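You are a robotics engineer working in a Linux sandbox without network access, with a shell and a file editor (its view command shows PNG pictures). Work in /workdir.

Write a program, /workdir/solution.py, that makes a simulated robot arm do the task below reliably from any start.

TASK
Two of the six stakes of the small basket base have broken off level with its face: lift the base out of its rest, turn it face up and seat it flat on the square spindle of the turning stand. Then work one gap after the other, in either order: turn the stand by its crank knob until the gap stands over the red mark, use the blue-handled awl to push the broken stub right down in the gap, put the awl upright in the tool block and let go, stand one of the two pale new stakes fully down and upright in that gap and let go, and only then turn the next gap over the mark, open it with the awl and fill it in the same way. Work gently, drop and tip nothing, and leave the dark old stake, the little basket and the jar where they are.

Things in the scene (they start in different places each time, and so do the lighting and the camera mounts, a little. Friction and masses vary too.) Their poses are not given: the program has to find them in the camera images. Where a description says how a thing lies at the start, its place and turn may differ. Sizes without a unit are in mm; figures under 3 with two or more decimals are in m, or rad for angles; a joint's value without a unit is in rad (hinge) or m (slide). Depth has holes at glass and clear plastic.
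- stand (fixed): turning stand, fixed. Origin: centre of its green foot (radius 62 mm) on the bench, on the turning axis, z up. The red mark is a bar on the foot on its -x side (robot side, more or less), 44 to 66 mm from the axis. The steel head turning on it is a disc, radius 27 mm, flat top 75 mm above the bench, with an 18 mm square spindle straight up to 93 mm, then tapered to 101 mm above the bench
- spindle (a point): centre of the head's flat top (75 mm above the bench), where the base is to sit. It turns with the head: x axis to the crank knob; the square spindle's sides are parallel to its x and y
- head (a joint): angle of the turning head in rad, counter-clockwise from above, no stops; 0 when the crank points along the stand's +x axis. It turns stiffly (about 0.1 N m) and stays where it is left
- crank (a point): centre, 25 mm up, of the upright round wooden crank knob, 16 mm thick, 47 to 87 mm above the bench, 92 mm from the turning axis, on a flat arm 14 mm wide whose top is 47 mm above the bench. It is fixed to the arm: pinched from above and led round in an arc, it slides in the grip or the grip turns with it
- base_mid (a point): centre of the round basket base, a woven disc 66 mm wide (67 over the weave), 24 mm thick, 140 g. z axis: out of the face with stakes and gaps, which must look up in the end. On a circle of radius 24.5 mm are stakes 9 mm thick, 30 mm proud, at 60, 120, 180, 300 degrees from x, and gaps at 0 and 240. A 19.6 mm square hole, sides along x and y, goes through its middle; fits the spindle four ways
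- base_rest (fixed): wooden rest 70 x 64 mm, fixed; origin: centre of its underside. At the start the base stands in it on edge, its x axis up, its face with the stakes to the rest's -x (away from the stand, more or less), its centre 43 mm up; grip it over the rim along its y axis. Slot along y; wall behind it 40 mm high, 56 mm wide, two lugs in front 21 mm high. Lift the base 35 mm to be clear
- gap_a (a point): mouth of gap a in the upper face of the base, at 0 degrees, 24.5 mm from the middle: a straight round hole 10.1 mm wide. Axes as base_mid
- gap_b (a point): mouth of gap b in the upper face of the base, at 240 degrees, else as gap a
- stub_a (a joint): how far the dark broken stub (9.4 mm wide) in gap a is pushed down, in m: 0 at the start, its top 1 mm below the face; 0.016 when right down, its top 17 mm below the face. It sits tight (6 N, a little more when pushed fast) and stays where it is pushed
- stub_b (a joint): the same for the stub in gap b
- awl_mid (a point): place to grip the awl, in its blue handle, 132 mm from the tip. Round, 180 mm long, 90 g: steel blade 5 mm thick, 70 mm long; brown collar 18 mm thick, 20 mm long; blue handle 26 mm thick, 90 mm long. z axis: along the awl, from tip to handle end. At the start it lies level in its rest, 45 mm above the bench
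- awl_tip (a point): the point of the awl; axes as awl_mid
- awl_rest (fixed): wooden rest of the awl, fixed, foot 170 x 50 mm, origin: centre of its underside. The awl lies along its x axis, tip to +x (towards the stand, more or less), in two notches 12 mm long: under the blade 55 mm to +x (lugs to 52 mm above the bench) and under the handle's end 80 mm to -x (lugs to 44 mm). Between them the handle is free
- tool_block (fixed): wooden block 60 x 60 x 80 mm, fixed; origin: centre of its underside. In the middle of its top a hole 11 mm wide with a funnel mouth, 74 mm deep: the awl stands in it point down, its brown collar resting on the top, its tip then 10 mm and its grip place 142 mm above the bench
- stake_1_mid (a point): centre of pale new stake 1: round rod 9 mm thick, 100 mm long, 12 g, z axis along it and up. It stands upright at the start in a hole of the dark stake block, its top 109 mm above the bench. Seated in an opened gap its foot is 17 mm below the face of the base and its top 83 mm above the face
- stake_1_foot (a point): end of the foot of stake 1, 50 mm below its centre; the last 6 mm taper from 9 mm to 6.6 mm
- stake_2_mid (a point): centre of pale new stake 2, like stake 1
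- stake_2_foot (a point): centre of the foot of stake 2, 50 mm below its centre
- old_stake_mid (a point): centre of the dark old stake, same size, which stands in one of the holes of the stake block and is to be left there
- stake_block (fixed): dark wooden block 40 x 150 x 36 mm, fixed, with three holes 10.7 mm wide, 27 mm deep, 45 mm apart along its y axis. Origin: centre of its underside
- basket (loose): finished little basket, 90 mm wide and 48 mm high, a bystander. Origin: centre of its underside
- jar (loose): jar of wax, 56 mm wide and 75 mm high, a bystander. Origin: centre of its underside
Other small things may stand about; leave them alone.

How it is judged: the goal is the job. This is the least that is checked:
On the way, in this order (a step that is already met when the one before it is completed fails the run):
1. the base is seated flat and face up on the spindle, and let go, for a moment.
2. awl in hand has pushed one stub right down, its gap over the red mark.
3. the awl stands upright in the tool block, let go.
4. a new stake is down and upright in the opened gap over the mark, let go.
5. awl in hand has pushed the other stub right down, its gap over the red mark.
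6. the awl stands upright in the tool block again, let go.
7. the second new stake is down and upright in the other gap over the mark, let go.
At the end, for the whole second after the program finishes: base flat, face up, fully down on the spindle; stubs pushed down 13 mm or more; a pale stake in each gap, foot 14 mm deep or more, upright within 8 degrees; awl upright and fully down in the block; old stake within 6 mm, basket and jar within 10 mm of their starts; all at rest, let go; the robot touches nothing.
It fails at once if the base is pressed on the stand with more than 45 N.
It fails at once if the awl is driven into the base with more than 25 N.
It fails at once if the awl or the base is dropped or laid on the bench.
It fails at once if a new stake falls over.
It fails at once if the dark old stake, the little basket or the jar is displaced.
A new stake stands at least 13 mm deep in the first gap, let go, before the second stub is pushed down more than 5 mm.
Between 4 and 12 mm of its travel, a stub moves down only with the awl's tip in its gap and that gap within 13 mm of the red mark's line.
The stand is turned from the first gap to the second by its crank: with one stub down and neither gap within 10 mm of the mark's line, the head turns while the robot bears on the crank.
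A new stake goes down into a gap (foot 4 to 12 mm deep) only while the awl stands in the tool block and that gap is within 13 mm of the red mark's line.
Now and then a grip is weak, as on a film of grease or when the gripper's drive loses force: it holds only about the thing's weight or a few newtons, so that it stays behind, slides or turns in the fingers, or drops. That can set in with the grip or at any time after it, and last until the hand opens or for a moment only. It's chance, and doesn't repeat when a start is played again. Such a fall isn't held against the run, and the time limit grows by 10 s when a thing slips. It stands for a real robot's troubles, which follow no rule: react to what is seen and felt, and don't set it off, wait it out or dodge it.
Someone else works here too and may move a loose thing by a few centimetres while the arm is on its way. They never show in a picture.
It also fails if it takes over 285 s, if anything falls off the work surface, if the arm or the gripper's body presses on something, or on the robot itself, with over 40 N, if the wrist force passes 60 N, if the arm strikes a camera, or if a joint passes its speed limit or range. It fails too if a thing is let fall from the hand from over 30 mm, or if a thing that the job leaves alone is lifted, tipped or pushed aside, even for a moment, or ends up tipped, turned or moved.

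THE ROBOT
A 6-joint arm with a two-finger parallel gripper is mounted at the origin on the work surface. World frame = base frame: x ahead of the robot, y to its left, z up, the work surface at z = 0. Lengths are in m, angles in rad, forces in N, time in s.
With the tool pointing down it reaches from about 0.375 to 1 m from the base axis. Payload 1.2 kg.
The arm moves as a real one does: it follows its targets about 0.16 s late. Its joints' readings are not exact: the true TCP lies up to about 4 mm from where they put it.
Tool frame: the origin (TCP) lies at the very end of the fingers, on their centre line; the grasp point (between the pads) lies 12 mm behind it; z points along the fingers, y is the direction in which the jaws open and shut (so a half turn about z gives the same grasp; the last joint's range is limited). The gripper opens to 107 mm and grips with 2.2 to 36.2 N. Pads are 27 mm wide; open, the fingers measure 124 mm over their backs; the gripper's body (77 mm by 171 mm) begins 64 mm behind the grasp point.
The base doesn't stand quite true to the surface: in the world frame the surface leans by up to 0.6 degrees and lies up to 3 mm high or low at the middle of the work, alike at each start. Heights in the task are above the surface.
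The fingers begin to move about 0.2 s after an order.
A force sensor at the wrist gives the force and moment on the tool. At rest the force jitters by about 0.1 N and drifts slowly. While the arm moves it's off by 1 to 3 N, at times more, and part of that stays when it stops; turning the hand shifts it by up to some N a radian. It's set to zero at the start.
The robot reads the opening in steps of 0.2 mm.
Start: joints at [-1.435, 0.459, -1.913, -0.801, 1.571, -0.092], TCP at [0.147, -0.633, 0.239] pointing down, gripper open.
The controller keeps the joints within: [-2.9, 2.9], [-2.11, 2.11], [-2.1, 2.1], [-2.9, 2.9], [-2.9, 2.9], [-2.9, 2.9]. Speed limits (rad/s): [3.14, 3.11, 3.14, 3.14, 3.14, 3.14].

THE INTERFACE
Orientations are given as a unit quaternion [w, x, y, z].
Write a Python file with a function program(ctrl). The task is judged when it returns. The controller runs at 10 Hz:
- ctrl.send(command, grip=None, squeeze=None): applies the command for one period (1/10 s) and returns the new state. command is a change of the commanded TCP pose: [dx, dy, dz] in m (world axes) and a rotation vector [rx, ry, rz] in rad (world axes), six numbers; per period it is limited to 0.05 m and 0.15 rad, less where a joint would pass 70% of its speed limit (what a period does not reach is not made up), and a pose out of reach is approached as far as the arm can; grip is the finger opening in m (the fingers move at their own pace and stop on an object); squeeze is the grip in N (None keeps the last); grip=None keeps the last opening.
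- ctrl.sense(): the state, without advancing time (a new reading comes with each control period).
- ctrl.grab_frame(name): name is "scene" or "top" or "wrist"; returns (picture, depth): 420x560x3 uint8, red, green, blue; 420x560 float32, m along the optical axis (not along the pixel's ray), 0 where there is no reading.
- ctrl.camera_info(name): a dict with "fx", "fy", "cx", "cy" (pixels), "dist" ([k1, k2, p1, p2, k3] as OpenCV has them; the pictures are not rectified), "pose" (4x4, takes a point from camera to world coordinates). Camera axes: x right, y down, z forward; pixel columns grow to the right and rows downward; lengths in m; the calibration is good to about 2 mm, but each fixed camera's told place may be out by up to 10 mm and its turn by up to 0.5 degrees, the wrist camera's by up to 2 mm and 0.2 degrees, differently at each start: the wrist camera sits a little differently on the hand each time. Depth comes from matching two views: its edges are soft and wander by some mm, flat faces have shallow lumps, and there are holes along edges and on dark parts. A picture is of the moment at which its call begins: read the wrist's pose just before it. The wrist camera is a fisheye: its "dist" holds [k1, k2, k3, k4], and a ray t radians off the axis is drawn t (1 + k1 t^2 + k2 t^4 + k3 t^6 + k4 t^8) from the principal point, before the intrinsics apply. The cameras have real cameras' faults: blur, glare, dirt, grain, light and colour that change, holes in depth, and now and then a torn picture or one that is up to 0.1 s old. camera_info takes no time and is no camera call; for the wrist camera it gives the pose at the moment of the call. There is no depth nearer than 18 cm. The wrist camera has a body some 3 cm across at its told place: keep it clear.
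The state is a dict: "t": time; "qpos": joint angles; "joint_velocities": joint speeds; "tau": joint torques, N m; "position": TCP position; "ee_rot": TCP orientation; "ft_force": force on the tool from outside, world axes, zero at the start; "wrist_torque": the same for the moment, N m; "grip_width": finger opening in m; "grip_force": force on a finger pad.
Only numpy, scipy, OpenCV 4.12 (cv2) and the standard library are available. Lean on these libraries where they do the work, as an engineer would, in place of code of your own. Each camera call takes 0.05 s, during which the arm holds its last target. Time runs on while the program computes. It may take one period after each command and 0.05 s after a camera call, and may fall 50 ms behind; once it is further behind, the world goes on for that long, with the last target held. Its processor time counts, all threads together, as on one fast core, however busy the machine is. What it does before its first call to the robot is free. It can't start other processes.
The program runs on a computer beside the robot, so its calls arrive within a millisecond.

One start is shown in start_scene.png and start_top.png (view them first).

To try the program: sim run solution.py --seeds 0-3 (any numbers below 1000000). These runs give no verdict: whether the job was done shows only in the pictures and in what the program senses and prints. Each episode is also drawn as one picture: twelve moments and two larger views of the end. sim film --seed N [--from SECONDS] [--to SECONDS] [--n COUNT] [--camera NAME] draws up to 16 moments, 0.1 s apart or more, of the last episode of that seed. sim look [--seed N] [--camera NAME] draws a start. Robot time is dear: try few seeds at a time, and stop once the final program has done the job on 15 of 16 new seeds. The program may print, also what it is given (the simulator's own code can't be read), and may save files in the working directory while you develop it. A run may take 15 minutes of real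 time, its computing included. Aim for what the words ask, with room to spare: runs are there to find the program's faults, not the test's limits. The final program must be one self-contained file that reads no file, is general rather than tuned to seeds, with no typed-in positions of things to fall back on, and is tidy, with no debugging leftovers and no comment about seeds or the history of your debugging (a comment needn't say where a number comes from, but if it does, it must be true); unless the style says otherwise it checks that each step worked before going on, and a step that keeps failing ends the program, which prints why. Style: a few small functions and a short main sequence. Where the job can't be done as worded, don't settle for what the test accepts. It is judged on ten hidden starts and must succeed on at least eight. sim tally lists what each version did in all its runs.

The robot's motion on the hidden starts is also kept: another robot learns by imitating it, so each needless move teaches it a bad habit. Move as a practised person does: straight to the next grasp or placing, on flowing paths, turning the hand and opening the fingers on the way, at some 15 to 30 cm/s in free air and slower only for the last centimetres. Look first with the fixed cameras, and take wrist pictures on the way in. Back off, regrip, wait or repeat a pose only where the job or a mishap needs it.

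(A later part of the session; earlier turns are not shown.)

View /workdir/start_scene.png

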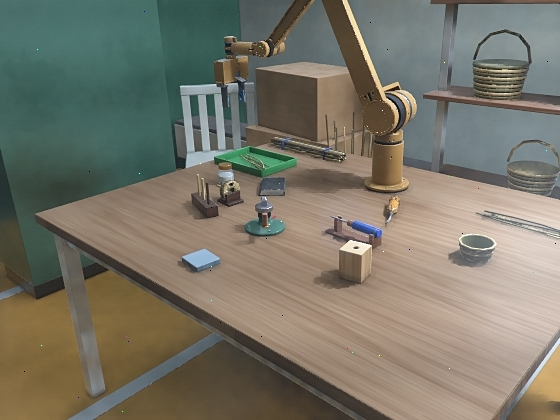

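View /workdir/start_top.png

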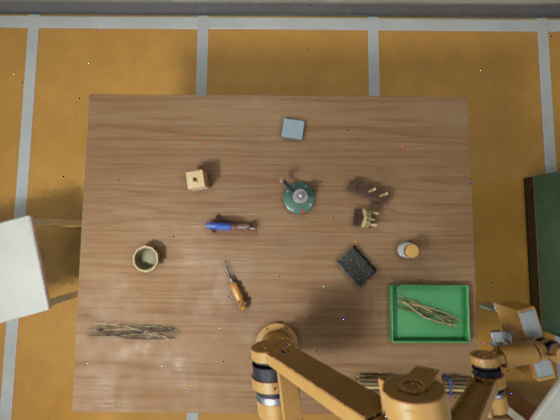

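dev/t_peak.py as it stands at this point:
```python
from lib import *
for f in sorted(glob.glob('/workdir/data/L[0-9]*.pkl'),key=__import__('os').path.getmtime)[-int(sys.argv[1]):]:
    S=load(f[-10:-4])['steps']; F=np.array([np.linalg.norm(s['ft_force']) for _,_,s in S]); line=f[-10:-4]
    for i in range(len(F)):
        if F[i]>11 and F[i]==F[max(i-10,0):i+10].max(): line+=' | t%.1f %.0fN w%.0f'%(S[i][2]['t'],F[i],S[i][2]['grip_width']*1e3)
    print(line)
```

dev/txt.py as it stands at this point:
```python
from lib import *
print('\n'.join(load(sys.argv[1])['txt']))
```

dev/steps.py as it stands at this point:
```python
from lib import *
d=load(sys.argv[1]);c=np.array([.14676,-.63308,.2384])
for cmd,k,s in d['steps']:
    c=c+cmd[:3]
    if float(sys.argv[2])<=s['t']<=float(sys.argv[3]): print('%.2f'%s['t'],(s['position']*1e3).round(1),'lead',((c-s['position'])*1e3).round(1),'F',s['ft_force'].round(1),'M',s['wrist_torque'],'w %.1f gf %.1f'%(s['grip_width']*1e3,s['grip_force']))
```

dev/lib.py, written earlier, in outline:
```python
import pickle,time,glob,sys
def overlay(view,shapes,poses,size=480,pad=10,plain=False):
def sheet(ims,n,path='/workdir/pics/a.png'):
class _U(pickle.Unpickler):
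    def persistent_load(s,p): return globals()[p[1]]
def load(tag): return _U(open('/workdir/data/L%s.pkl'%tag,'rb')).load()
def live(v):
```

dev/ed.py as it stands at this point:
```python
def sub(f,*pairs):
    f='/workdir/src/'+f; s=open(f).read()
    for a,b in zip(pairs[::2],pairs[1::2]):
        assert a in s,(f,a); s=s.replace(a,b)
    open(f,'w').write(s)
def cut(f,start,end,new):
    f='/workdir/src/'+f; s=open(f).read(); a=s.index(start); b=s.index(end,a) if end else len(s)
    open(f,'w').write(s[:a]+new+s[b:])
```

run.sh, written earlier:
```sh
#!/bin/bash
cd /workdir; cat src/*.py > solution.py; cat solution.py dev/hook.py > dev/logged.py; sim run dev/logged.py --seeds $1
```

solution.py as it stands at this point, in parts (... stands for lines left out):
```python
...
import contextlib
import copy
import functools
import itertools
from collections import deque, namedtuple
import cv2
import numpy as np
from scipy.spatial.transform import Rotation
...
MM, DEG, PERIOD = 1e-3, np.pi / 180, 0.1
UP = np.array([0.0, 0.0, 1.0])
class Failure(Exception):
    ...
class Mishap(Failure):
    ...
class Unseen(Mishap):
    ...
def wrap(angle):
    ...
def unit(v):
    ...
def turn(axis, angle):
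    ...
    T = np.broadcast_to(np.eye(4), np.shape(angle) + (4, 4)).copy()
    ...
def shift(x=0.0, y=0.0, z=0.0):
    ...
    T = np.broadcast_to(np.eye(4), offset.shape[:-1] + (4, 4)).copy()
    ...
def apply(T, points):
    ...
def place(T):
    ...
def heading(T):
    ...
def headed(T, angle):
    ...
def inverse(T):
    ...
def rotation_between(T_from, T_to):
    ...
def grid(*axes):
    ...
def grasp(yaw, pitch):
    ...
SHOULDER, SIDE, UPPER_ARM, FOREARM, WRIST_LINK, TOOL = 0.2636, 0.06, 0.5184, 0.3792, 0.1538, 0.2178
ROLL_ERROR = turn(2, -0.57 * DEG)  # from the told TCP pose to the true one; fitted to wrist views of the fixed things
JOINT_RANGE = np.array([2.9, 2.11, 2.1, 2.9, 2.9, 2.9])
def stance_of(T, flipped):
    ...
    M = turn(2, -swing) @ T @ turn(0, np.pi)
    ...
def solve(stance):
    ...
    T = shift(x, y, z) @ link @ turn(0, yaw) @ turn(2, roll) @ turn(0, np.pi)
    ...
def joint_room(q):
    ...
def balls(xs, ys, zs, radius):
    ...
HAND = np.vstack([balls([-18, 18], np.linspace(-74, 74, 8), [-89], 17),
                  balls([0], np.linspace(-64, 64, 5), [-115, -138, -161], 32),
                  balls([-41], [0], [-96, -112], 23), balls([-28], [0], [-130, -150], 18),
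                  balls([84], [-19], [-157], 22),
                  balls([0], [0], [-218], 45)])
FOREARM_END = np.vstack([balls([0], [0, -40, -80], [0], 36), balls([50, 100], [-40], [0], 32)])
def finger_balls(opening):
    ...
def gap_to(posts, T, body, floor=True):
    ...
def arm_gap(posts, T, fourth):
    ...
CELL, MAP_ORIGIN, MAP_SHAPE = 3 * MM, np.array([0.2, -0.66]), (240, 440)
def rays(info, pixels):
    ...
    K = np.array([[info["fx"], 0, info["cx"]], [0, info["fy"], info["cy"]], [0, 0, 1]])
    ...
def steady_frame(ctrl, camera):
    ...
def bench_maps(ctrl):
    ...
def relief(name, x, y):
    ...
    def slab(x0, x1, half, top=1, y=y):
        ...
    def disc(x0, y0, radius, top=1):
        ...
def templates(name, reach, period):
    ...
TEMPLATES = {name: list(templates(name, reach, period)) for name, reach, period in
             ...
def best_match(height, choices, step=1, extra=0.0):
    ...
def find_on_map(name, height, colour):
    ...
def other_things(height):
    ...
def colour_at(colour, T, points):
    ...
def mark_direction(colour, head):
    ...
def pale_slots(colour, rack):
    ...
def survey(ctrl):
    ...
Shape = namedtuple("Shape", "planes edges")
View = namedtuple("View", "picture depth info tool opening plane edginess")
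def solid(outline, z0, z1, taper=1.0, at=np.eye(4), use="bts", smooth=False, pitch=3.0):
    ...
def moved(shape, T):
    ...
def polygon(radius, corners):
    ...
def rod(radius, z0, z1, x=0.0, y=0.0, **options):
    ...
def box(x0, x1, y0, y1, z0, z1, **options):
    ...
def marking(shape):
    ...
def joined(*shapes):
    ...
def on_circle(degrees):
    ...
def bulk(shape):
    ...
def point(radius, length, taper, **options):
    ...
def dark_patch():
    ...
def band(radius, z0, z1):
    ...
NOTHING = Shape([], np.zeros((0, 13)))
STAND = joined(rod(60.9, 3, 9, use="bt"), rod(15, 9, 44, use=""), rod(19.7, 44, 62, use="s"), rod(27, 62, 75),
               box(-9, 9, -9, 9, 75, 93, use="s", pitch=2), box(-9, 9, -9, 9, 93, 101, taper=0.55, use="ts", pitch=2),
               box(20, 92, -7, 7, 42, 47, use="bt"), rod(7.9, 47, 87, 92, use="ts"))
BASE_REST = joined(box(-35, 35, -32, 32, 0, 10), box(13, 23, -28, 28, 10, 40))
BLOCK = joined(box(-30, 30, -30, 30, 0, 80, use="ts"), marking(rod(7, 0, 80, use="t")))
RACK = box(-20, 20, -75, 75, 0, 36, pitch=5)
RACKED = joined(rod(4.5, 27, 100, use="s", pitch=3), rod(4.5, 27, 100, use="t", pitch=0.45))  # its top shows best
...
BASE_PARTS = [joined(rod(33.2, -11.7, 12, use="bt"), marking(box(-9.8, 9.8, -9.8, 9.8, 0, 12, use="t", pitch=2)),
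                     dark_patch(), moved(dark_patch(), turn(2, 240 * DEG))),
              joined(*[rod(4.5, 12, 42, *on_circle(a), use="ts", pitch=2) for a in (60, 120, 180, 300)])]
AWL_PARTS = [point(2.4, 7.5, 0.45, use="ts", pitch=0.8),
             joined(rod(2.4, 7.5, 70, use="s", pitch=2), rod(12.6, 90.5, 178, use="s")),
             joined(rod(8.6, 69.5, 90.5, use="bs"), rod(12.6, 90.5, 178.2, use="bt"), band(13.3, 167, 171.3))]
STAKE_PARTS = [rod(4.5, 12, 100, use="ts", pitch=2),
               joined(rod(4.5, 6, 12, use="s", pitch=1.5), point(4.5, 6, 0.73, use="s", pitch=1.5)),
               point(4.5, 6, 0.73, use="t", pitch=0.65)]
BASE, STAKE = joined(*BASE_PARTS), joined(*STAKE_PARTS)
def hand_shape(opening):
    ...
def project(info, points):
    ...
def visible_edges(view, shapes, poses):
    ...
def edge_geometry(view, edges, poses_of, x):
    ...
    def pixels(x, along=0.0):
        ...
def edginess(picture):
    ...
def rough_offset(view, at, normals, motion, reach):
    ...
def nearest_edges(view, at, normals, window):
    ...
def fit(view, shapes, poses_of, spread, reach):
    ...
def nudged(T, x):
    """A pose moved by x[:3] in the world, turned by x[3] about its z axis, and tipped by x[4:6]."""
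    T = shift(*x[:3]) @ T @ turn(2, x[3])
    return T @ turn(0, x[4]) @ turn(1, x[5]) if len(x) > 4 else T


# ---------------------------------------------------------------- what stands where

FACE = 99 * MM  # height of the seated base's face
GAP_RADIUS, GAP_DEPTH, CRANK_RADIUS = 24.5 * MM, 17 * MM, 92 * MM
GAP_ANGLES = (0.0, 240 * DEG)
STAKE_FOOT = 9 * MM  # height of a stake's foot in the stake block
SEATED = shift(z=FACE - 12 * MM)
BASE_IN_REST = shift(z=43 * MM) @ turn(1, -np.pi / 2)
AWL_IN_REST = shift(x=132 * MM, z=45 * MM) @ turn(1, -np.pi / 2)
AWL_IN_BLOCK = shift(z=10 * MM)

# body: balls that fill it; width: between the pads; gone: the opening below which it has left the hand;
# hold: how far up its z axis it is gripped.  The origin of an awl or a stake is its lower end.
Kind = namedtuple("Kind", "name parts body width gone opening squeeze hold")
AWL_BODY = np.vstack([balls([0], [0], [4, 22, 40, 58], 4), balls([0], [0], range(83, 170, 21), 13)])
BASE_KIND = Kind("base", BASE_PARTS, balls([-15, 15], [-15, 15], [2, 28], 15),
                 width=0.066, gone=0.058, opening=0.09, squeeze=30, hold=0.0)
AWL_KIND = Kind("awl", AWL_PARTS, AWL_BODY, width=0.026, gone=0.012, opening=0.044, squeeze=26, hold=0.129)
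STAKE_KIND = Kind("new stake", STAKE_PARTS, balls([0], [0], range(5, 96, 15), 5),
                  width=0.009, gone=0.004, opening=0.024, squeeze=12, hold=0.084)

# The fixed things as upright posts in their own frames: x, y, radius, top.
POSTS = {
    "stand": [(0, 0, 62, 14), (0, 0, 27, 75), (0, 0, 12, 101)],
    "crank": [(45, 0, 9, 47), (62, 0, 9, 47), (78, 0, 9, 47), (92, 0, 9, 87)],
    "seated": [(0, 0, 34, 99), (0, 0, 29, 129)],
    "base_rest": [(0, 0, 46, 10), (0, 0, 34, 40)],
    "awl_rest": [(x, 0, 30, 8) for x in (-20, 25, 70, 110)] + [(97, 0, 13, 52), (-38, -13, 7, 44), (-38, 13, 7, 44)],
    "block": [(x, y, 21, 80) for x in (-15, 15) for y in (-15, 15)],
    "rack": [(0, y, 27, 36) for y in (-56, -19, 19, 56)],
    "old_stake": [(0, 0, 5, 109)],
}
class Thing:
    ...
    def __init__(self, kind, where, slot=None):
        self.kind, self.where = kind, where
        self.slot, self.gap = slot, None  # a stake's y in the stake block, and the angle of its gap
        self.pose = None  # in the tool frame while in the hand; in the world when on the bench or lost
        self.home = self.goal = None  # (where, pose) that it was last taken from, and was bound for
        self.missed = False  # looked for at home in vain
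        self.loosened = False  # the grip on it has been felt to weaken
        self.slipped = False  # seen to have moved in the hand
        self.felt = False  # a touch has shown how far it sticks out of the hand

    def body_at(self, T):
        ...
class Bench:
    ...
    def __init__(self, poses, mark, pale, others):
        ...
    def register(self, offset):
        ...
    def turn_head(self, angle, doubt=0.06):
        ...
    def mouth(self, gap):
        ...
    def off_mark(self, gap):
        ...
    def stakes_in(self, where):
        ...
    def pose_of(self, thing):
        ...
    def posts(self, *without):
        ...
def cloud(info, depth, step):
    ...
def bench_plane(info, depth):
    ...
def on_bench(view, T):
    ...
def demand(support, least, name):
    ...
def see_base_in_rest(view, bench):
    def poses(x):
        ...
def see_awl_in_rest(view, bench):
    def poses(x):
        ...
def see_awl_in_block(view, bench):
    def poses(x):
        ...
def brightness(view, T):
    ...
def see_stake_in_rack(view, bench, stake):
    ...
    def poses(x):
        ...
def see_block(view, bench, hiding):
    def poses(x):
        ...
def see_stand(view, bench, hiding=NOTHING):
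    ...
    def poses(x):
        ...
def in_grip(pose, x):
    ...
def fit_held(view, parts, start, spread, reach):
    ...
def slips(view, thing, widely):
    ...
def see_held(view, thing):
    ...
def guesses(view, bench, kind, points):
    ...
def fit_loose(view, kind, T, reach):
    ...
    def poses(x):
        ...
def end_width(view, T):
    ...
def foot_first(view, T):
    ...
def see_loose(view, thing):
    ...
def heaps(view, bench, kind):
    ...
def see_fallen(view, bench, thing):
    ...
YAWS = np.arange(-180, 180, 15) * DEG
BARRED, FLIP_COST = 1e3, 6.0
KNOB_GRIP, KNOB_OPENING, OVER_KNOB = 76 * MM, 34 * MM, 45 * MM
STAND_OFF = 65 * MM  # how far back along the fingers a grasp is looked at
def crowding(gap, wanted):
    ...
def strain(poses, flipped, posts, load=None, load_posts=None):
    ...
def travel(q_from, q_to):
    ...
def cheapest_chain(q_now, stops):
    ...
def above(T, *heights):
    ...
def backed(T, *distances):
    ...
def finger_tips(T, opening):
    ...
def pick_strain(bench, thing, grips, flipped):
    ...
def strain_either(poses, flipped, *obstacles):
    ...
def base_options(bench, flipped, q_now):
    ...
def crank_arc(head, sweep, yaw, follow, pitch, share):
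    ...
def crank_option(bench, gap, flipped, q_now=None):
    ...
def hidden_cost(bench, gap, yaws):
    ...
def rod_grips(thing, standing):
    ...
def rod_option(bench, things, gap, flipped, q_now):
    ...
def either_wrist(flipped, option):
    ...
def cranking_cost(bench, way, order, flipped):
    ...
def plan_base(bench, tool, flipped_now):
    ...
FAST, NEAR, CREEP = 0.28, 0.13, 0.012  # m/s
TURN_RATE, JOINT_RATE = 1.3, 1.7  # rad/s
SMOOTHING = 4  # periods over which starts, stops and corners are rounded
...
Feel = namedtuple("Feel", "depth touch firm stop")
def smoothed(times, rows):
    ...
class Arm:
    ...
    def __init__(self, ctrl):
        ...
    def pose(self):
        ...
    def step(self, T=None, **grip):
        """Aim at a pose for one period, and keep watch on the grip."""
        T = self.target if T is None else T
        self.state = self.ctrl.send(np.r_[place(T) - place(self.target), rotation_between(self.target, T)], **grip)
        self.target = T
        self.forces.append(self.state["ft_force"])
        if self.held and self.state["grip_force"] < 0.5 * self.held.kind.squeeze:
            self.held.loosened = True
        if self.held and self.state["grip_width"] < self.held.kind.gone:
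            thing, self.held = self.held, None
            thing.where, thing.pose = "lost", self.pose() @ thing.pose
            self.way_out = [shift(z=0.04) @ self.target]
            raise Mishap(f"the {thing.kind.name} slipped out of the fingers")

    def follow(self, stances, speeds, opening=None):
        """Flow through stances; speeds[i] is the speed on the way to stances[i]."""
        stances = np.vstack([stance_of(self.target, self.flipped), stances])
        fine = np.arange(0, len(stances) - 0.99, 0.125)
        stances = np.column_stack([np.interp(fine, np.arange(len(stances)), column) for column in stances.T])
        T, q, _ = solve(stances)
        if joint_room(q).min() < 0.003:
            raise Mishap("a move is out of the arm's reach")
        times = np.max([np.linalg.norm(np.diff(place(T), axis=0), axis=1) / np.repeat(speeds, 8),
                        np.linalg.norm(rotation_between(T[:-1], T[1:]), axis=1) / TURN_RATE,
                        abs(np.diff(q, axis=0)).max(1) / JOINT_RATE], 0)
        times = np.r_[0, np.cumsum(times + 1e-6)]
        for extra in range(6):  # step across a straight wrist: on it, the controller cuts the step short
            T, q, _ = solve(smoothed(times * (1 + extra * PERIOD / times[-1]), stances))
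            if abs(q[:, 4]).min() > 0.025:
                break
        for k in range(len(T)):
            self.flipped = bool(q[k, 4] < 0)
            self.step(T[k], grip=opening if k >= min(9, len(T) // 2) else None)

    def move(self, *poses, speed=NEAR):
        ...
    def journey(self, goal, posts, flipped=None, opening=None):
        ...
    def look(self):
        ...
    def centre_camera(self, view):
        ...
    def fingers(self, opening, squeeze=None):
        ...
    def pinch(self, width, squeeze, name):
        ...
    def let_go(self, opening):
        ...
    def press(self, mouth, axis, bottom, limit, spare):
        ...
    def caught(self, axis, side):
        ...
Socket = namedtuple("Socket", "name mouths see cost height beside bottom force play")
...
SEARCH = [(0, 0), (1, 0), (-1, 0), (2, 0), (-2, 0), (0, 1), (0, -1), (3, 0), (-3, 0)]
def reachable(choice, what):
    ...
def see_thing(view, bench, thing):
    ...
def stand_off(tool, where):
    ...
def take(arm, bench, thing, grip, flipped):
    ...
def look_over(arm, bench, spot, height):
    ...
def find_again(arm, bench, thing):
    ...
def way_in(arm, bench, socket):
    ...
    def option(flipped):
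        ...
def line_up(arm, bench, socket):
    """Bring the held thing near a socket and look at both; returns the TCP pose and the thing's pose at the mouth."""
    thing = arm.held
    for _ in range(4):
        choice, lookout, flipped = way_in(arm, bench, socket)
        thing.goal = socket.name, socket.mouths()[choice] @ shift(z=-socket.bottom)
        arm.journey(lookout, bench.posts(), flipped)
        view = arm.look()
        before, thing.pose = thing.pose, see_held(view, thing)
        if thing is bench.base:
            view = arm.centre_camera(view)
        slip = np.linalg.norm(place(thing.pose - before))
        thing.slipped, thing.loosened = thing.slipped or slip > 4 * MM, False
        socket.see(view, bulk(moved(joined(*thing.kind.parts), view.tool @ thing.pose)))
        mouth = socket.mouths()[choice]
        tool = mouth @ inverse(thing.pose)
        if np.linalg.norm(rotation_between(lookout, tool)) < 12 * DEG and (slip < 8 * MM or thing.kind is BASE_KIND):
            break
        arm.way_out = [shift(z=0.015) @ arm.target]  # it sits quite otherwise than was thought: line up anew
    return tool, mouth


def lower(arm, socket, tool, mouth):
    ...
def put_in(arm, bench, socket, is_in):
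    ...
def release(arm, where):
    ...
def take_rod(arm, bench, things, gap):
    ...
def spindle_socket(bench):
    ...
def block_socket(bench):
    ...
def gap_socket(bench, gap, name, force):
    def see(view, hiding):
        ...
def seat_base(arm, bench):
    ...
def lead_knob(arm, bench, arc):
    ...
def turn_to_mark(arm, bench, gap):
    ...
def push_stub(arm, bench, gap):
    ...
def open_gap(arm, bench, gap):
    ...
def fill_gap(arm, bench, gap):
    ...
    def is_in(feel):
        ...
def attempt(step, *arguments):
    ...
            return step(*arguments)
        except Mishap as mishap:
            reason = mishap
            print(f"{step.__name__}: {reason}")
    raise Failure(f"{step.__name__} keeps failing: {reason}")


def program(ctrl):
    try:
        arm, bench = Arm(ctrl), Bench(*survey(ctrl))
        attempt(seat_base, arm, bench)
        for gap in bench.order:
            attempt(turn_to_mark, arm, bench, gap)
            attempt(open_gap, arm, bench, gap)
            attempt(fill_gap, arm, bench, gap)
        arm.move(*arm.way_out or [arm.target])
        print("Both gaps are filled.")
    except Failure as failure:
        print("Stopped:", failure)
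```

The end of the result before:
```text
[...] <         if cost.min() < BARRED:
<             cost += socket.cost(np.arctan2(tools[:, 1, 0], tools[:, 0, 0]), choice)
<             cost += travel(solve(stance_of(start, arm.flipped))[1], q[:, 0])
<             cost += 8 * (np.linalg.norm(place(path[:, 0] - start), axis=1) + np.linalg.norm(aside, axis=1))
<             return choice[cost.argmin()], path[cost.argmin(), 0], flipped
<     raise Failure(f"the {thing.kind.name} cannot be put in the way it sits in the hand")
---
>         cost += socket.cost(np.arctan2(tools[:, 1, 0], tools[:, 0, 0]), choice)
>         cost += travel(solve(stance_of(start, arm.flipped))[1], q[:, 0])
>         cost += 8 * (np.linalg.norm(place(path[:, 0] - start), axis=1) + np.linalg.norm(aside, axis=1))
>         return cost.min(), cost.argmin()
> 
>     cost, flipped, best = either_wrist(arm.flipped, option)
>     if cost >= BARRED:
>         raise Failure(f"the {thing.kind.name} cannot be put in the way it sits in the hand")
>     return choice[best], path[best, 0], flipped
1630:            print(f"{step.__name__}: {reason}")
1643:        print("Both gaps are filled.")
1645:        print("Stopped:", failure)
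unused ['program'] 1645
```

```bash
cd /workdir; md5sum solution.py; sim run solution.py --seeds 124-127 | grep -v drawn; sim tally | tail -1
```

```text
86572b05ca97de59530d90c60272f50e  solution.py
seed 124: ran (75.52 s, 1.37 s of it while the program computed)
  peaks (forces smoothed over 0.04 s; joint_speed as a share of its limit): {'wrist_N': 14.94, 'joint_speed': 0.43}
  printed:
    fill_gap: the new stake slipped out of the fingers
    Both gaps are filled.
seed 125: ran (81.42 s, 1.47 s of it while the program computed)
  peaks (forces smoothed over 0.04 s; joint_speed as a share of its limit): {'wrist_N': 21.9, 'joint_speed': 0.47}
  printed:
    Both gaps are filled.
seed 126: ran (81.29 s, 1.44 s of it while the program computed)
  peaks (forces smoothed over 0.04 s; joint_speed as a share of its limit): {'wrist_N': 14.68, 'joint_speed': 0.47}
  printed:
    Both gaps are filled.
seed 127: ran (78.23 s, 1.38 s of it while the program computed)
  peaks (forces smoothed over 0.04 s; joint_speed as a share of its limit): {'wrist_N': 15.97, 'joint_speed': 0.49}
  printed:
    Both gaps are filled.
4 run
version 31, solution.py as it stands: 4 runs, on seeds 124-127; peak wrist force 22 N, highest fall 0 mm, largest shift of a thing to be left alone 0 mm
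```

```bash
cd /workdir; sim run solution.py --seeds 128-131 | grep -v drawn; sim tally | tail -1
```

```text
seed 128: ran (80.1 s, 1.35 s of it while the program computed)
  peaks (forces smoothed over 0.04 s; joint_speed as a share of its limit): {'wrist_N': 15.52, 'joint_speed': 0.48}
  printed:
    Both gaps are filled.
seed 129: ran (79.84 s, 1.19 s of it while the program computed)
  peaks (forces smoothed over 0.04 s; joint_speed as a share of its limit): {'wrist_N': 15.8, 'joint_speed': 0.38}
  printed:
    Both gaps are filled.
seed 130: ran (80.18 s, 1.82 s of it while the program computed)
  peaks (forces smoothed over 0.04 s; joint_speed as a share of its limit): {'wrist_N': 15.08, 'joint_speed': 0.41}
  printed:
    Both gaps are filled.
seed 131: ran (80.33 s, 1.88 s of it while the program computed)
  peaks (forces smoothed over 0.04 s; joint_speed as a share of its limit): {'wrist_N': 16.48, 'joint_speed': 0.4}
  printed:
    Both gaps are filled.
4 run
version 31, solution.py as it stands: 8 runs, on seeds 124-131; peak wrist force 22 N, highest fall 0 mm, largest shift of a thing to be left alone 0 mm
```

```bash
cd /workdir; sim run solution.py --seeds 132-135 | grep -v drawn; sim tally | tail -1
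```

```text
seed 132: ran (78.37 s, 1.52 s of it while the program computed)
  peaks (forces smoothed over 0.04 s; joint_speed as a share of its limit): {'wrist_N': 25.63, 'joint_speed': 0.48}
  printed:
    Both gaps are filled.
seed 133: ran (82.38 s, 2.58 s of it while the program computed)
  peaks (forces smoothed over 0.04 s; joint_speed as a share of its limit): {'wrist_N': 16.26, 'joint_speed': 0.52}
  printed:
    Both gaps are filled.
seed 134: ran (85.04 s, 1.69 s of it while the program computed)
  peaks (forces smoothed over 0.04 s; joint_speed as a share of its limit): {'wrist_N': 16.69, 'joint_speed': 0.44}
  printed:
    Both gaps are filled.
seed 135: ran (83.12 s, 2.27 s of it while the program computed)
  peaks (forces smoothed over 0.04 s; joint_speed as a share of its limit): {'wrist_N': 14.55, 'joint_speed': 0.48}
  printed:
    Both gaps are filled.
4 run
version 31, solution.py as it stands: 12 runs, on seeds 124-135; peak wrist force 26 N, highest fall 0 mm, largest shift of a thing to be left alone 0 mm
```

```bash
cd /workdir; sim run solution.py --seeds 136-139 | grep -v drawn; sim tally | tail -1; python - <<'E'
import cv2,glob,os,numpy as np
ims=[]
for s in range(124,140):
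    f=max(glob.glob('/workdir/pics/film_*_%d.png'%s),key=os.path.getmtime); im=cv2.imread(f)[675:,:600]
    c=cv2.resize(im[130:290,160:460],None,fx=1.4,fy=1.4,interpolation=cv2.INTER_CUBIC); cv2.putText(c,str(s),(4,18),0,.6,(0,0,255),2); ims.append(c)
cv2.imwrite('/workdir/pics/ends.png',np.vstack([np.hstack(ims[i:i+4]) for i in range(0,16,4)]))
E
dev/run.sh 132; md5sum solution.py; cd dev; OMP_NUM_THREADS=1 python t_peak.py 1
```

View /workdir/pics/ends.png

```text
seed 136: ran (81.33 s, 1.27 s of it while the program computed)
  peaks (forces smoothed over 0.04 s; joint_speed as a share of its limit): {'wrist_N': 16.31, 'joint_speed': 0.39}
  printed:
    Both gaps are filled.
seed 137: ran (80.59 s, 2.14 s of it while the program computed)
  peaks (forces smoothed over 0.04 s; joint_speed as a share of its limit): {'wrist_N': 15.99, 'joint_speed': 0.46}
  printed:
    Both gaps are filled.
seed 138: ran (96.94 s, 2.19 s of it while the program computed)
  peaks (forces smoothed over 0.04 s; joint_speed as a share of its limit): {'wrist_N': 15.49, 'joint_speed': 0.48}
  printed:
    open_gap: the awl slipped in the fingers, or missed, and the stub is not down
    Both gaps are filled.
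seed 139: ran (79.36 s, 2.11 s of it while the program computed)
  peaks (forces smoothed over 0.04 s; joint_speed as a share of its limit): {'wrist_N': 16.58, 'joint_speed': 0.36}
  printed:
    Both gaps are filled.
4 run
version 31, solution.py as it stands: 16 runs, on seeds 124-139; peak wrist force 26 N, highest fall 0 mm, largest shift of a thing to be left alone 0 mm
seed 132: ran (26.68 s, 8.13 s of it while the program computed)
  peaks (forces smoothed over 0.04 s; joint_speed as a share of its limit): {'wrist_N': 2.69, 'joint_speed': 0.43}
  printed:
    6.4 seat_base: the base slipped out of the fingers
    7.9 seat_base: the wrist camera does not show the base where it should be
    16.3 seat_base: the wrist camera does not show the base where it should be
    21.4 seat_base: the wrist camera does not show the base where it should be
    22.4 Stopped: no grasp of the base is within reach and clear of other things
    [fallen x85] [fallen x168] [fallen x168] moved:41(h84),2(h48),4(h89)
    LOG 682760 weak 5 5.9:5.0N/66.0 6.0:3.6N/66.0 6.1:3.6N/66.0 6.2:3.6N/66.0 6.3:3.6N/62.1
seed 132 drawn, picture: /workdir/pics/film_145_132.png
1 run
86572b05ca97de59530d90c60272f50e  solution.py
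682760
```

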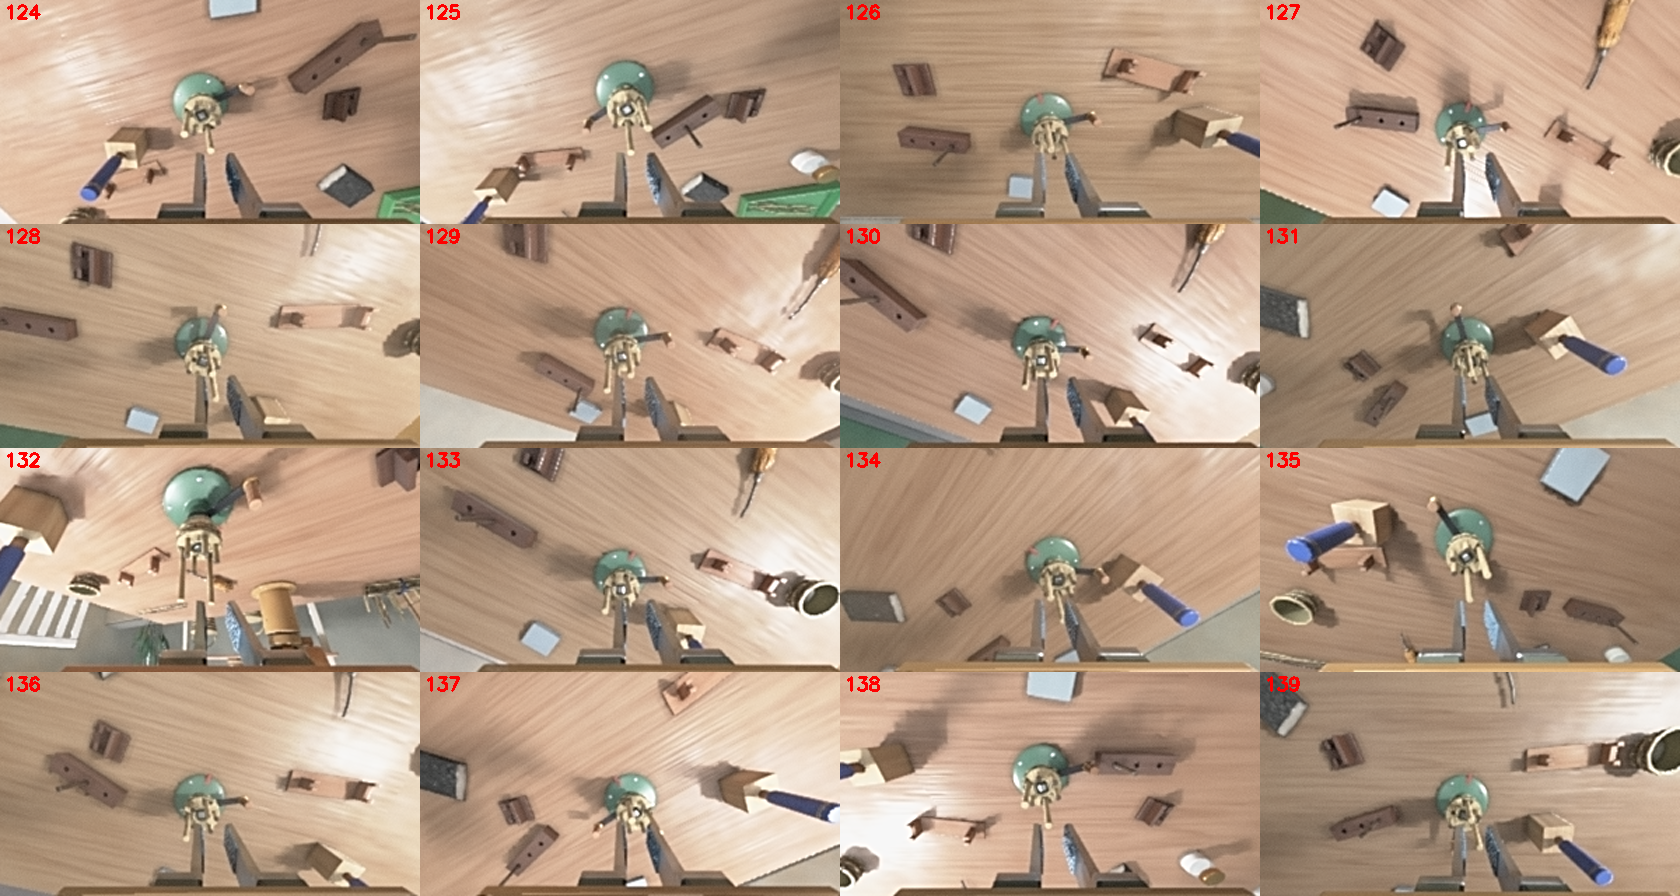

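```bash
cd /workdir; sim film --seed 132 --from 5.6 --to 7.8 --n 12 --camera wrist; sim tally | tail -1; cd dev; export OMP_NUM_THREADS=1; python txt.py 682760; python steps.py 682760 5.2 7.2; python - <<'E'
from lib import *
d=load('682760'); ims=[]
for n,t,a,v in d['calls']:
    print(n,t)
    if n in('see_fallen','see_base_in_rest','see_loose'): ims.append(v.picture[...,::-1].copy())
sheet(ims,3)
E
```

View /workdir/pics/a.png

```text
picture: /workdir/pics/part_12_132.png
version 31, solution.py as it stands: 16 runs, on seeds 124-139; peak wrist force 26 N, highest fall 0 mm, largest shift of a thing to be left alone 0 mm
4.1   see_stand [  0.65  -8.06  -0.03 -15.89   0.     0.     0.  ] [0.76 0.   0.  ]
4.1   see_base_in_rest [-7.28 12.35 -0.1  11.99 -0.08  0.2   1.15 -1.5  -0.73] [0.59 0.62 0.81]
4.1   see_base_in_rest [  0.65  -8.06  -0.03 -15.89   0.     0.     0.  ] [0.76 0.   0.  ]
6.4 seat_base: the base slipped out of the fingers
7.9   see_base_in_rest [ 3.84  4.25 -0.08 -7.84 -0.06  0.22 -1.87 -0.35  1.04] [0.42 0.19 0.31]
7.9 seat_base: the wrist camera does not show the base where it should be
10.7   see_fallen [ -7.05   7.52   0.04 165.91   5.2    8.07] [0.22 0.25]
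10.7   see_fallen [   2.92   16.96    0.   -168.25    6.92   -3.78] [0.41 0.67]
16.3   see_loose [  9.48  -2.29  -0.17  13.94 -22.35 -13.04] [0.31 0.36]
16.3 seat_base: the wrist camera does not show the base where it should be
17.4   see_fallen [  2.83  -7.01   0.05 -75.52 -22.67  -8.16] [0.31 0.54]
17.4   see_fallen [   9.98   10.95   -0.   -169.08    6.15   28.05] [0.28 0.72]
21.4   see_loose [  13.1    -0.5    -0.17 -127.77    2.47   -0.54] [0.33 0.36]
21.4 seat_base: the wrist camera does not show the base where it should be
22.4   see_fallen [  4.37  -3.65  -0.03 206.88 -34.14  16.32] [0.35 0.49]
22.4   see_fallen [13.55 15.8  -0.03 39.82 -1.14  8.96] [0.39 0.78]
22.4 Stopped: no grasp of the base is within reach and clear of other things
5.27 [ 397.1 -216.6   33.5] lead [-1.5  4.6 -3.9] F [-0.9  0.8 -0.2] M [-0.47 -0.16  0.  ] w 90.0 gf 0.0
5.37 [ 396.1 -213.6   30.9] lead [-0.5  1.6 -1.3] F [-0.1  0.5  0.1] M [-0.47 -0.16 -0.01] w 90.0 gf 0.0
5.47 [ 395.8 -212.6   30. ] lead [-0.2  0.6 -0.4] F [-0.3 -0.5  0.2] M [-0.47 -0.16 -0.01] w 90.0 gf 0.0
5.57 [ 395.8 -212.5   29.9] lead [-0.2  0.5 -0.3] F [-0.  -0.   0.1] M [-0.46 -0.16 -0.01] w 76.9 gf 0.0
5.67 [ 395.8 -212.3   29.9] lead [-0.2  0.3 -0.3] F [-0.1 -0.2 -0.3] M [-0.55 -0.19  0.01] w 65.7 gf 30.0
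5.77 [ 395.8 -212.3   29.8] lead [-0.2  0.4 -0.3] F [-0.3 -0.4  0.1] M [-0.5  -0.16  0.01] w 65.7 gf 30.0
5.87 [ 395.8 -212.3   29.8] lead [-0.2  0.3  2.9] F [-0.4 -0.6  0.3] M [-0.49 -0.14  0.04] w 66.0 gf 5.0
5.97 [ 395.3 -211.8   31.1] lead [ 0.3 -0.3  8. ] F [ 0.3 -0.  -0.6] M [-0.53 -0.21 -0.03] w 66.0 gf 3.6
6.07 [ 395.  -211.4   35.9] lead [ 0.8 -0.8 12.8] F [-0.2 -0.5 -0.3] M [-0.52 -0.2  -0.02] w 66.0 gf 3.6
6.17 [ 395.1 -211.6   44.3] lead [ 0.7 -0.7 17.1] F [-0.4 -0.1 -0.8] M [-0.52 -0.16  0.  ] w 66.0 gf 3.6
6.27 [ 395.6 -212.1   55.8] lead [ 0.5  0.6 18.1] F [-0.8  0.   0.9] M [-0.28 -0.03  0.06] w 62.1 gf 3.6
6.37 [ 396.2 -212.    68.4] lead [ 1.1  5.  17.1] F [ 0.2 -0.  -0.9] M [-0.66 -0.2   0.03] w 50.8 gf 30.9
6.74 [ 397.3 -207.1   85.6] lead [-0.   0.1  3. ] F [ 0.2 -0.8 -1.5] M [-0.71 -0.27 -0.01] w 50.4 gf 34.3
6.84 [ 396.9 -206.8   86.8] lead [ 0.4 -0.3  8. ] F [-0.5 -0.7 -1.7] M [-0.74 -0.27  0.01] w 50.4 gf 34.3
6.94 [ 396.8 -206.7   91.6] lead [ 0.5 -0.3 12.6] F [-0.6 -0.8 -1.9] M [-0.73 -0.25  0.01] w 50.4 gf 34.3
7.04 [ 397.  -206.9  100.1] lead [ 0.8 -1.7 19.3] F [-0.5  0.6 -2.9] M [-0.65 -0.23 -0.  ] w 50.4 gf 34.5
7.14 [ 397.6 -208.   112.6] lead [ 2.  -7.5 18.9] F [-0.3  0.4 -1.1] M [-0.62 -0.22 -0.  ] w 50.4 gf 34.5
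see_base_in_rest 4.1167
see_stand 4.1167
see_base_in_rest 7.9417
see_fallen 10.6917
see_loose 16.3
see_fallen 17.35
see_loose 21.3917
see_fallen 22.4417
```

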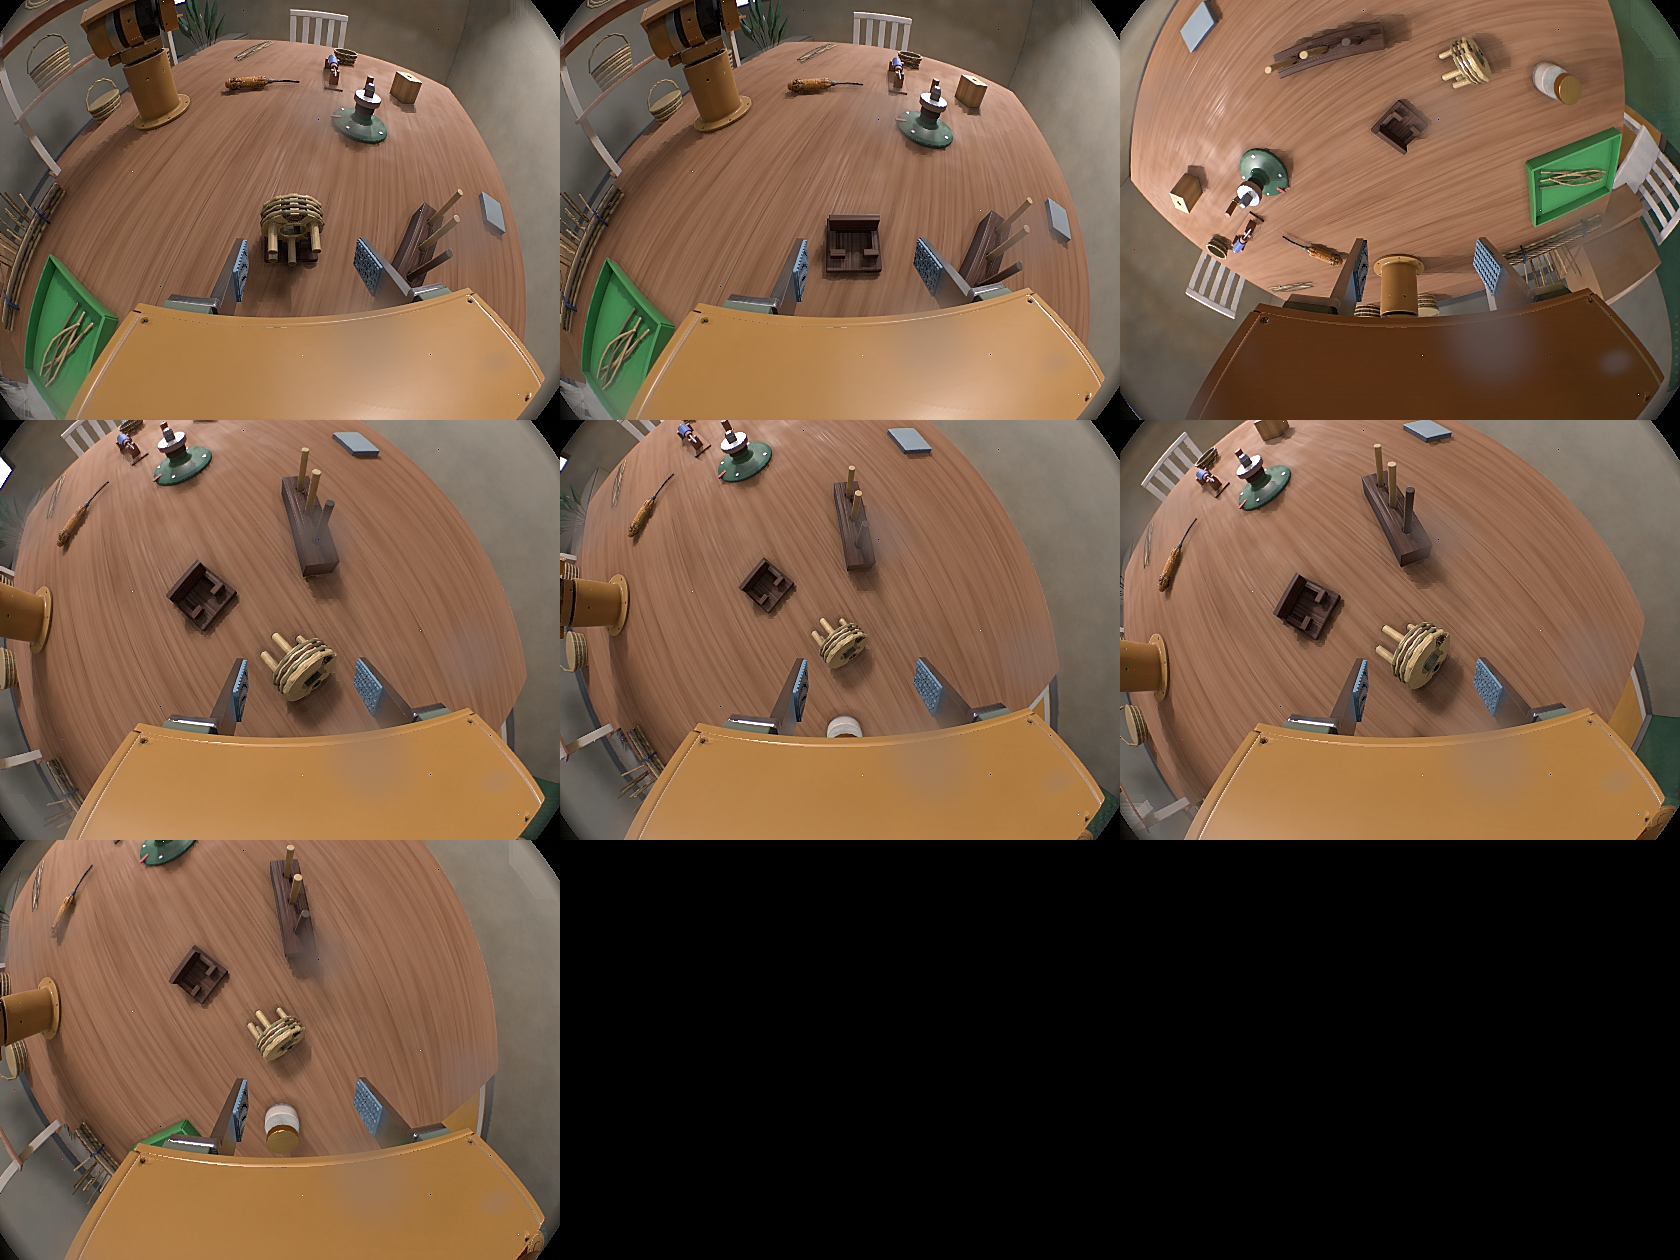

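```bash
cd /workdir; cp solution.py /tmp/solution_v31.py; cd dev; python - <<'E'
from ed import *
cut('50_arm.py','        if self.held and self.state["grip_force"] < 0.5','    def follow','''        if self.held:
            self.watch_grip()

    def watch_grip(self):
        thing, width = self.held, self.state["grip_width"]
        if self.state["grip_force"] < 0.5 * thing.kind.squeeze:
            thing.loosened = True
        if width < thing.kind.gone:
            self.held, self.way_out = None, [shift(z=0.04) @ self.target]
            thing.where, thing.pose = "lost", self.pose() @ thing.pose
            raise Mishap(f"the {thing.kind.name} slipped out of the fingers")
        if thing.kind is BASE_KIND and width < thing.kind.width - 5 * MM and not thing.slipped:
            self.way_out = [shift(z=0.04) @ self.target]  # it may still hang by its edge or its stakes
            thing.pose = shift(*-0.035 * self.target[2, :3] * [1, 0, 1]) @ thing.pose
            thing.slipped = thing.loosened = True
            raise Mishap("the base has slid down in the fingers")

''')
sub('35_bench.py','gone=0.058','gone=0.04','self.slipped = False  # seen to have moved in the hand','self.slipped = False  # known to have moved in the hand')
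sub('60_job.py','        if thing is bench.base:\n            view','        if thing is bench.base and not thing.slipped:\n            view')
E
cat > base_only.sh <<'E'
#!/bin/bash
cd /workdir; cat src/*.py > solution.py
( cat solution.py; printf '\ndef program(ctrl):\n    arm, bench = Arm(ctrl), Bench(*survey(ctrl))\n    attempt(seat_base, arm, bench)\n    arm.move(*arm.way_out or [arm.target])\n    print("seated")\n'; cat dev/hook.py ) > dev/part.py; sim run dev/part.py --seeds $1
E
chmod +x base_only.sh; echo '{"682760":[[1,4,8,"grip",0.069]]}' > inject.json; ./base_only.sh 132; export OMP_NUM_THREADS=1; python txt.py 682760; python steps.py 682760 5.4 7.5;  python t_peak.py 1
```

```text
seed 132: ran (14.43 s, 0.83 s of it while the program computed)
  peaks (forces smoothed over 0.04 s; joint_speed as a share of its limit): {'wrist_N': 15.39, 'joint_speed': 0.48}
  printed:
    13.0 seated
    base:25.3/25.3(4,17N) moved:2(h84),1(h48),3(h89)
    LOG 682760 weak 4 5.8:0.0N/68.5 5.9:0.0N/68.9 6.0:0.0N/68.9 6.1:0.0N/68.9
seed 132 drawn, picture: /workdir/pics/film_146_132.png
1 run
4.0   see_stand [  0.68  -8.01  -0.03 -16.03   0.     0.     0.  ] [0.77 0.   0.  ]
4.0   see_base_in_rest [-7.3  12.34 -0.13 12.39 -0.06  0.21  0.7  -1.77 -0.91] [0.61 0.59 0.82]
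4.0   see_base_in_rest [  0.68  -8.01  -0.03 -16.03   0.     0.     0.  ] [0.77 0.   0.  ]
8.8   see_held [ 0.06  1.82  1.82 15.73  0.27 -1.21] [0.49 0.46]
8.8   see_held [16.99  1.43  1.72  8.73 -2.   -2.88] [0.82 0.81]
8.8   see_stand [ -4.78   0.11  -0.27 -11.91   0.     0.     0.  ] [0.71 0.   0.  ]
11.7 press base:25.3/25.3(4,17N)
13.0 seated
5.42 [ 395.8 -212.6   30. ] lead [-0.2  0.6 -0.4] F [-0.6  0.2  0.3] M [-0.47 -0.16 -0.01] w 90.0 gf 0.0
5.53 [ 395.8 -212.5   29.9] lead [-0.2  0.5 -0.3] F [-0.3 -0.1  0.3] M [-0.46 -0.16 -0.01] w 76.9 gf 0.0
5.62 [ 395.8 -212.3   29.9] lead [-0.2  0.3 -0.3] F [-0.2 -0.4 -0.3] M [-0.55 -0.18  0.01] w 65.7 gf 30.0
5.72 [ 395.8 -212.4   29.9] lead [-0.2  0.4 -0.3] F [-0.1 -0.5  0.1] M [-0.5  -0.16  0.  ] w 65.7 gf 30.0
5.83 [ 395.8 -212.3   29.8] lead [-0.1  0.2  2.9] F [-0.4 -0.   0.2] M [-0.47 -0.17  0.  ] w 68.5 gf 0.0
5.92 [ 395.3 -211.8   31.1] lead [ 0.4 -0.3  8. ] F [ 0.1 -0.5 -0.7] M [-0.49 -0.16  0.01] w 68.9 gf 0.0
6.03 [ 394.9 -211.4   35.9] lead [ 0.8 -0.8 12.8] F [-0.8 -0.4 -0.9] M [-0.49 -0.15  0.01] w 68.9 gf 0.0
6.12 [ 395.2 -211.7   44.4] lead [ 0.6 -0.6 17.1] F [ 0.1 -0.7 -0.9] M [-0.48 -0.16 -0.01] w 68.9 gf 0.0
6.22 [ 395.5 -212.2   55.7] lead [ 0.6  0.7 18.2] F [-0.5  0.6 -1.9] M [-0.66 -0.21  0.01] w 64.3 gf 30.0
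6.33 [ 396.1 -211.8   68.2] lead [ 1.1  4.8 17.3] F [ 0.3 -0.5 -1.4] M [-0.65 -0.21  0.02] w 64.3 gf 30.0
6.42 [ 397.2 -209.2   80.1] lead [ 2.1 10.1 15.1] F [-0.2 -1.1 -1.7] M [-0.67 -0.22  0.01] w 64.3 gf 30.0
6.53 [ 398.7 -202.9   90.6] lead [ 3.4 15.4 12.2] F [-0.3 -0.3 -0.8] M [-0.64 -0.22  0.02] w 64.3 gf 30.0
6.62 [ 401.6 -193.6   99.5] lead [ 3.9 20.2  9.2] F [-1.  -1.6 -1.8] M [-0.63 -0.24  0.01] w 64.3 gf 30.0
6.72 [ 404.9 -181.1  106.4] lead [ 4.2 21.9  6.8] F [-1.3 -0.8 -2.6] M [-0.59 -0.28  0.  ] w 64.3 gf 30.0
6.83 [ 408.3 -167.1  111.7] lead [ 4.3 22.1  5.4] F [-1.5 -1.2 -1. ] M [-0.58 -0.33 -0.  ] w 64.3 gf 30.0
6.92 [ 411.7 -152.8  116. ] lead [ 4.3 22.2  4.6] F [-1.5 -0.7 -2.8] M [-0.54 -0.36 -0.01] w 64.3 gf 30.0
7.03 [ 415.2 -138.5  119.7] lead [ 4.3 22.2  3.9] F [-1.   0.7 -2.4] M [-0.52 -0.39 -0.01] w 64.3 gf 30.0
7.12 [ 418.7 -124.1  123. ] lead [ 4.4 22.2  3.2] F [ 0.2  0.6 -0.9] M [-0.48 -0.41 -0.  ] w 64.3 gf 30.0
7.22 [ 422.1 -109.6  125.8] lead [ 4.6 22.1  2.7] F [ 0.5 -0.6 -0.1] M [-0.46 -0.45 -0.01] w 64.3 gf 30.0
7.33 [425.1 -94.9 128.1] lead [ 5.  21.9  2.2] F [-1.4 -0.8 -2.2] M [-0.42 -0.47  0.  ] w 64.3 gf 30.0
7.42 [428.7 -80.5 130.1] lead [ 5.1 22.   1.6] F [-0.8 -1.1 -1.6] M [-0.4 -0.5  0. ] w 64.3 gf 30.0
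682760 | t11.7 16N w64
```

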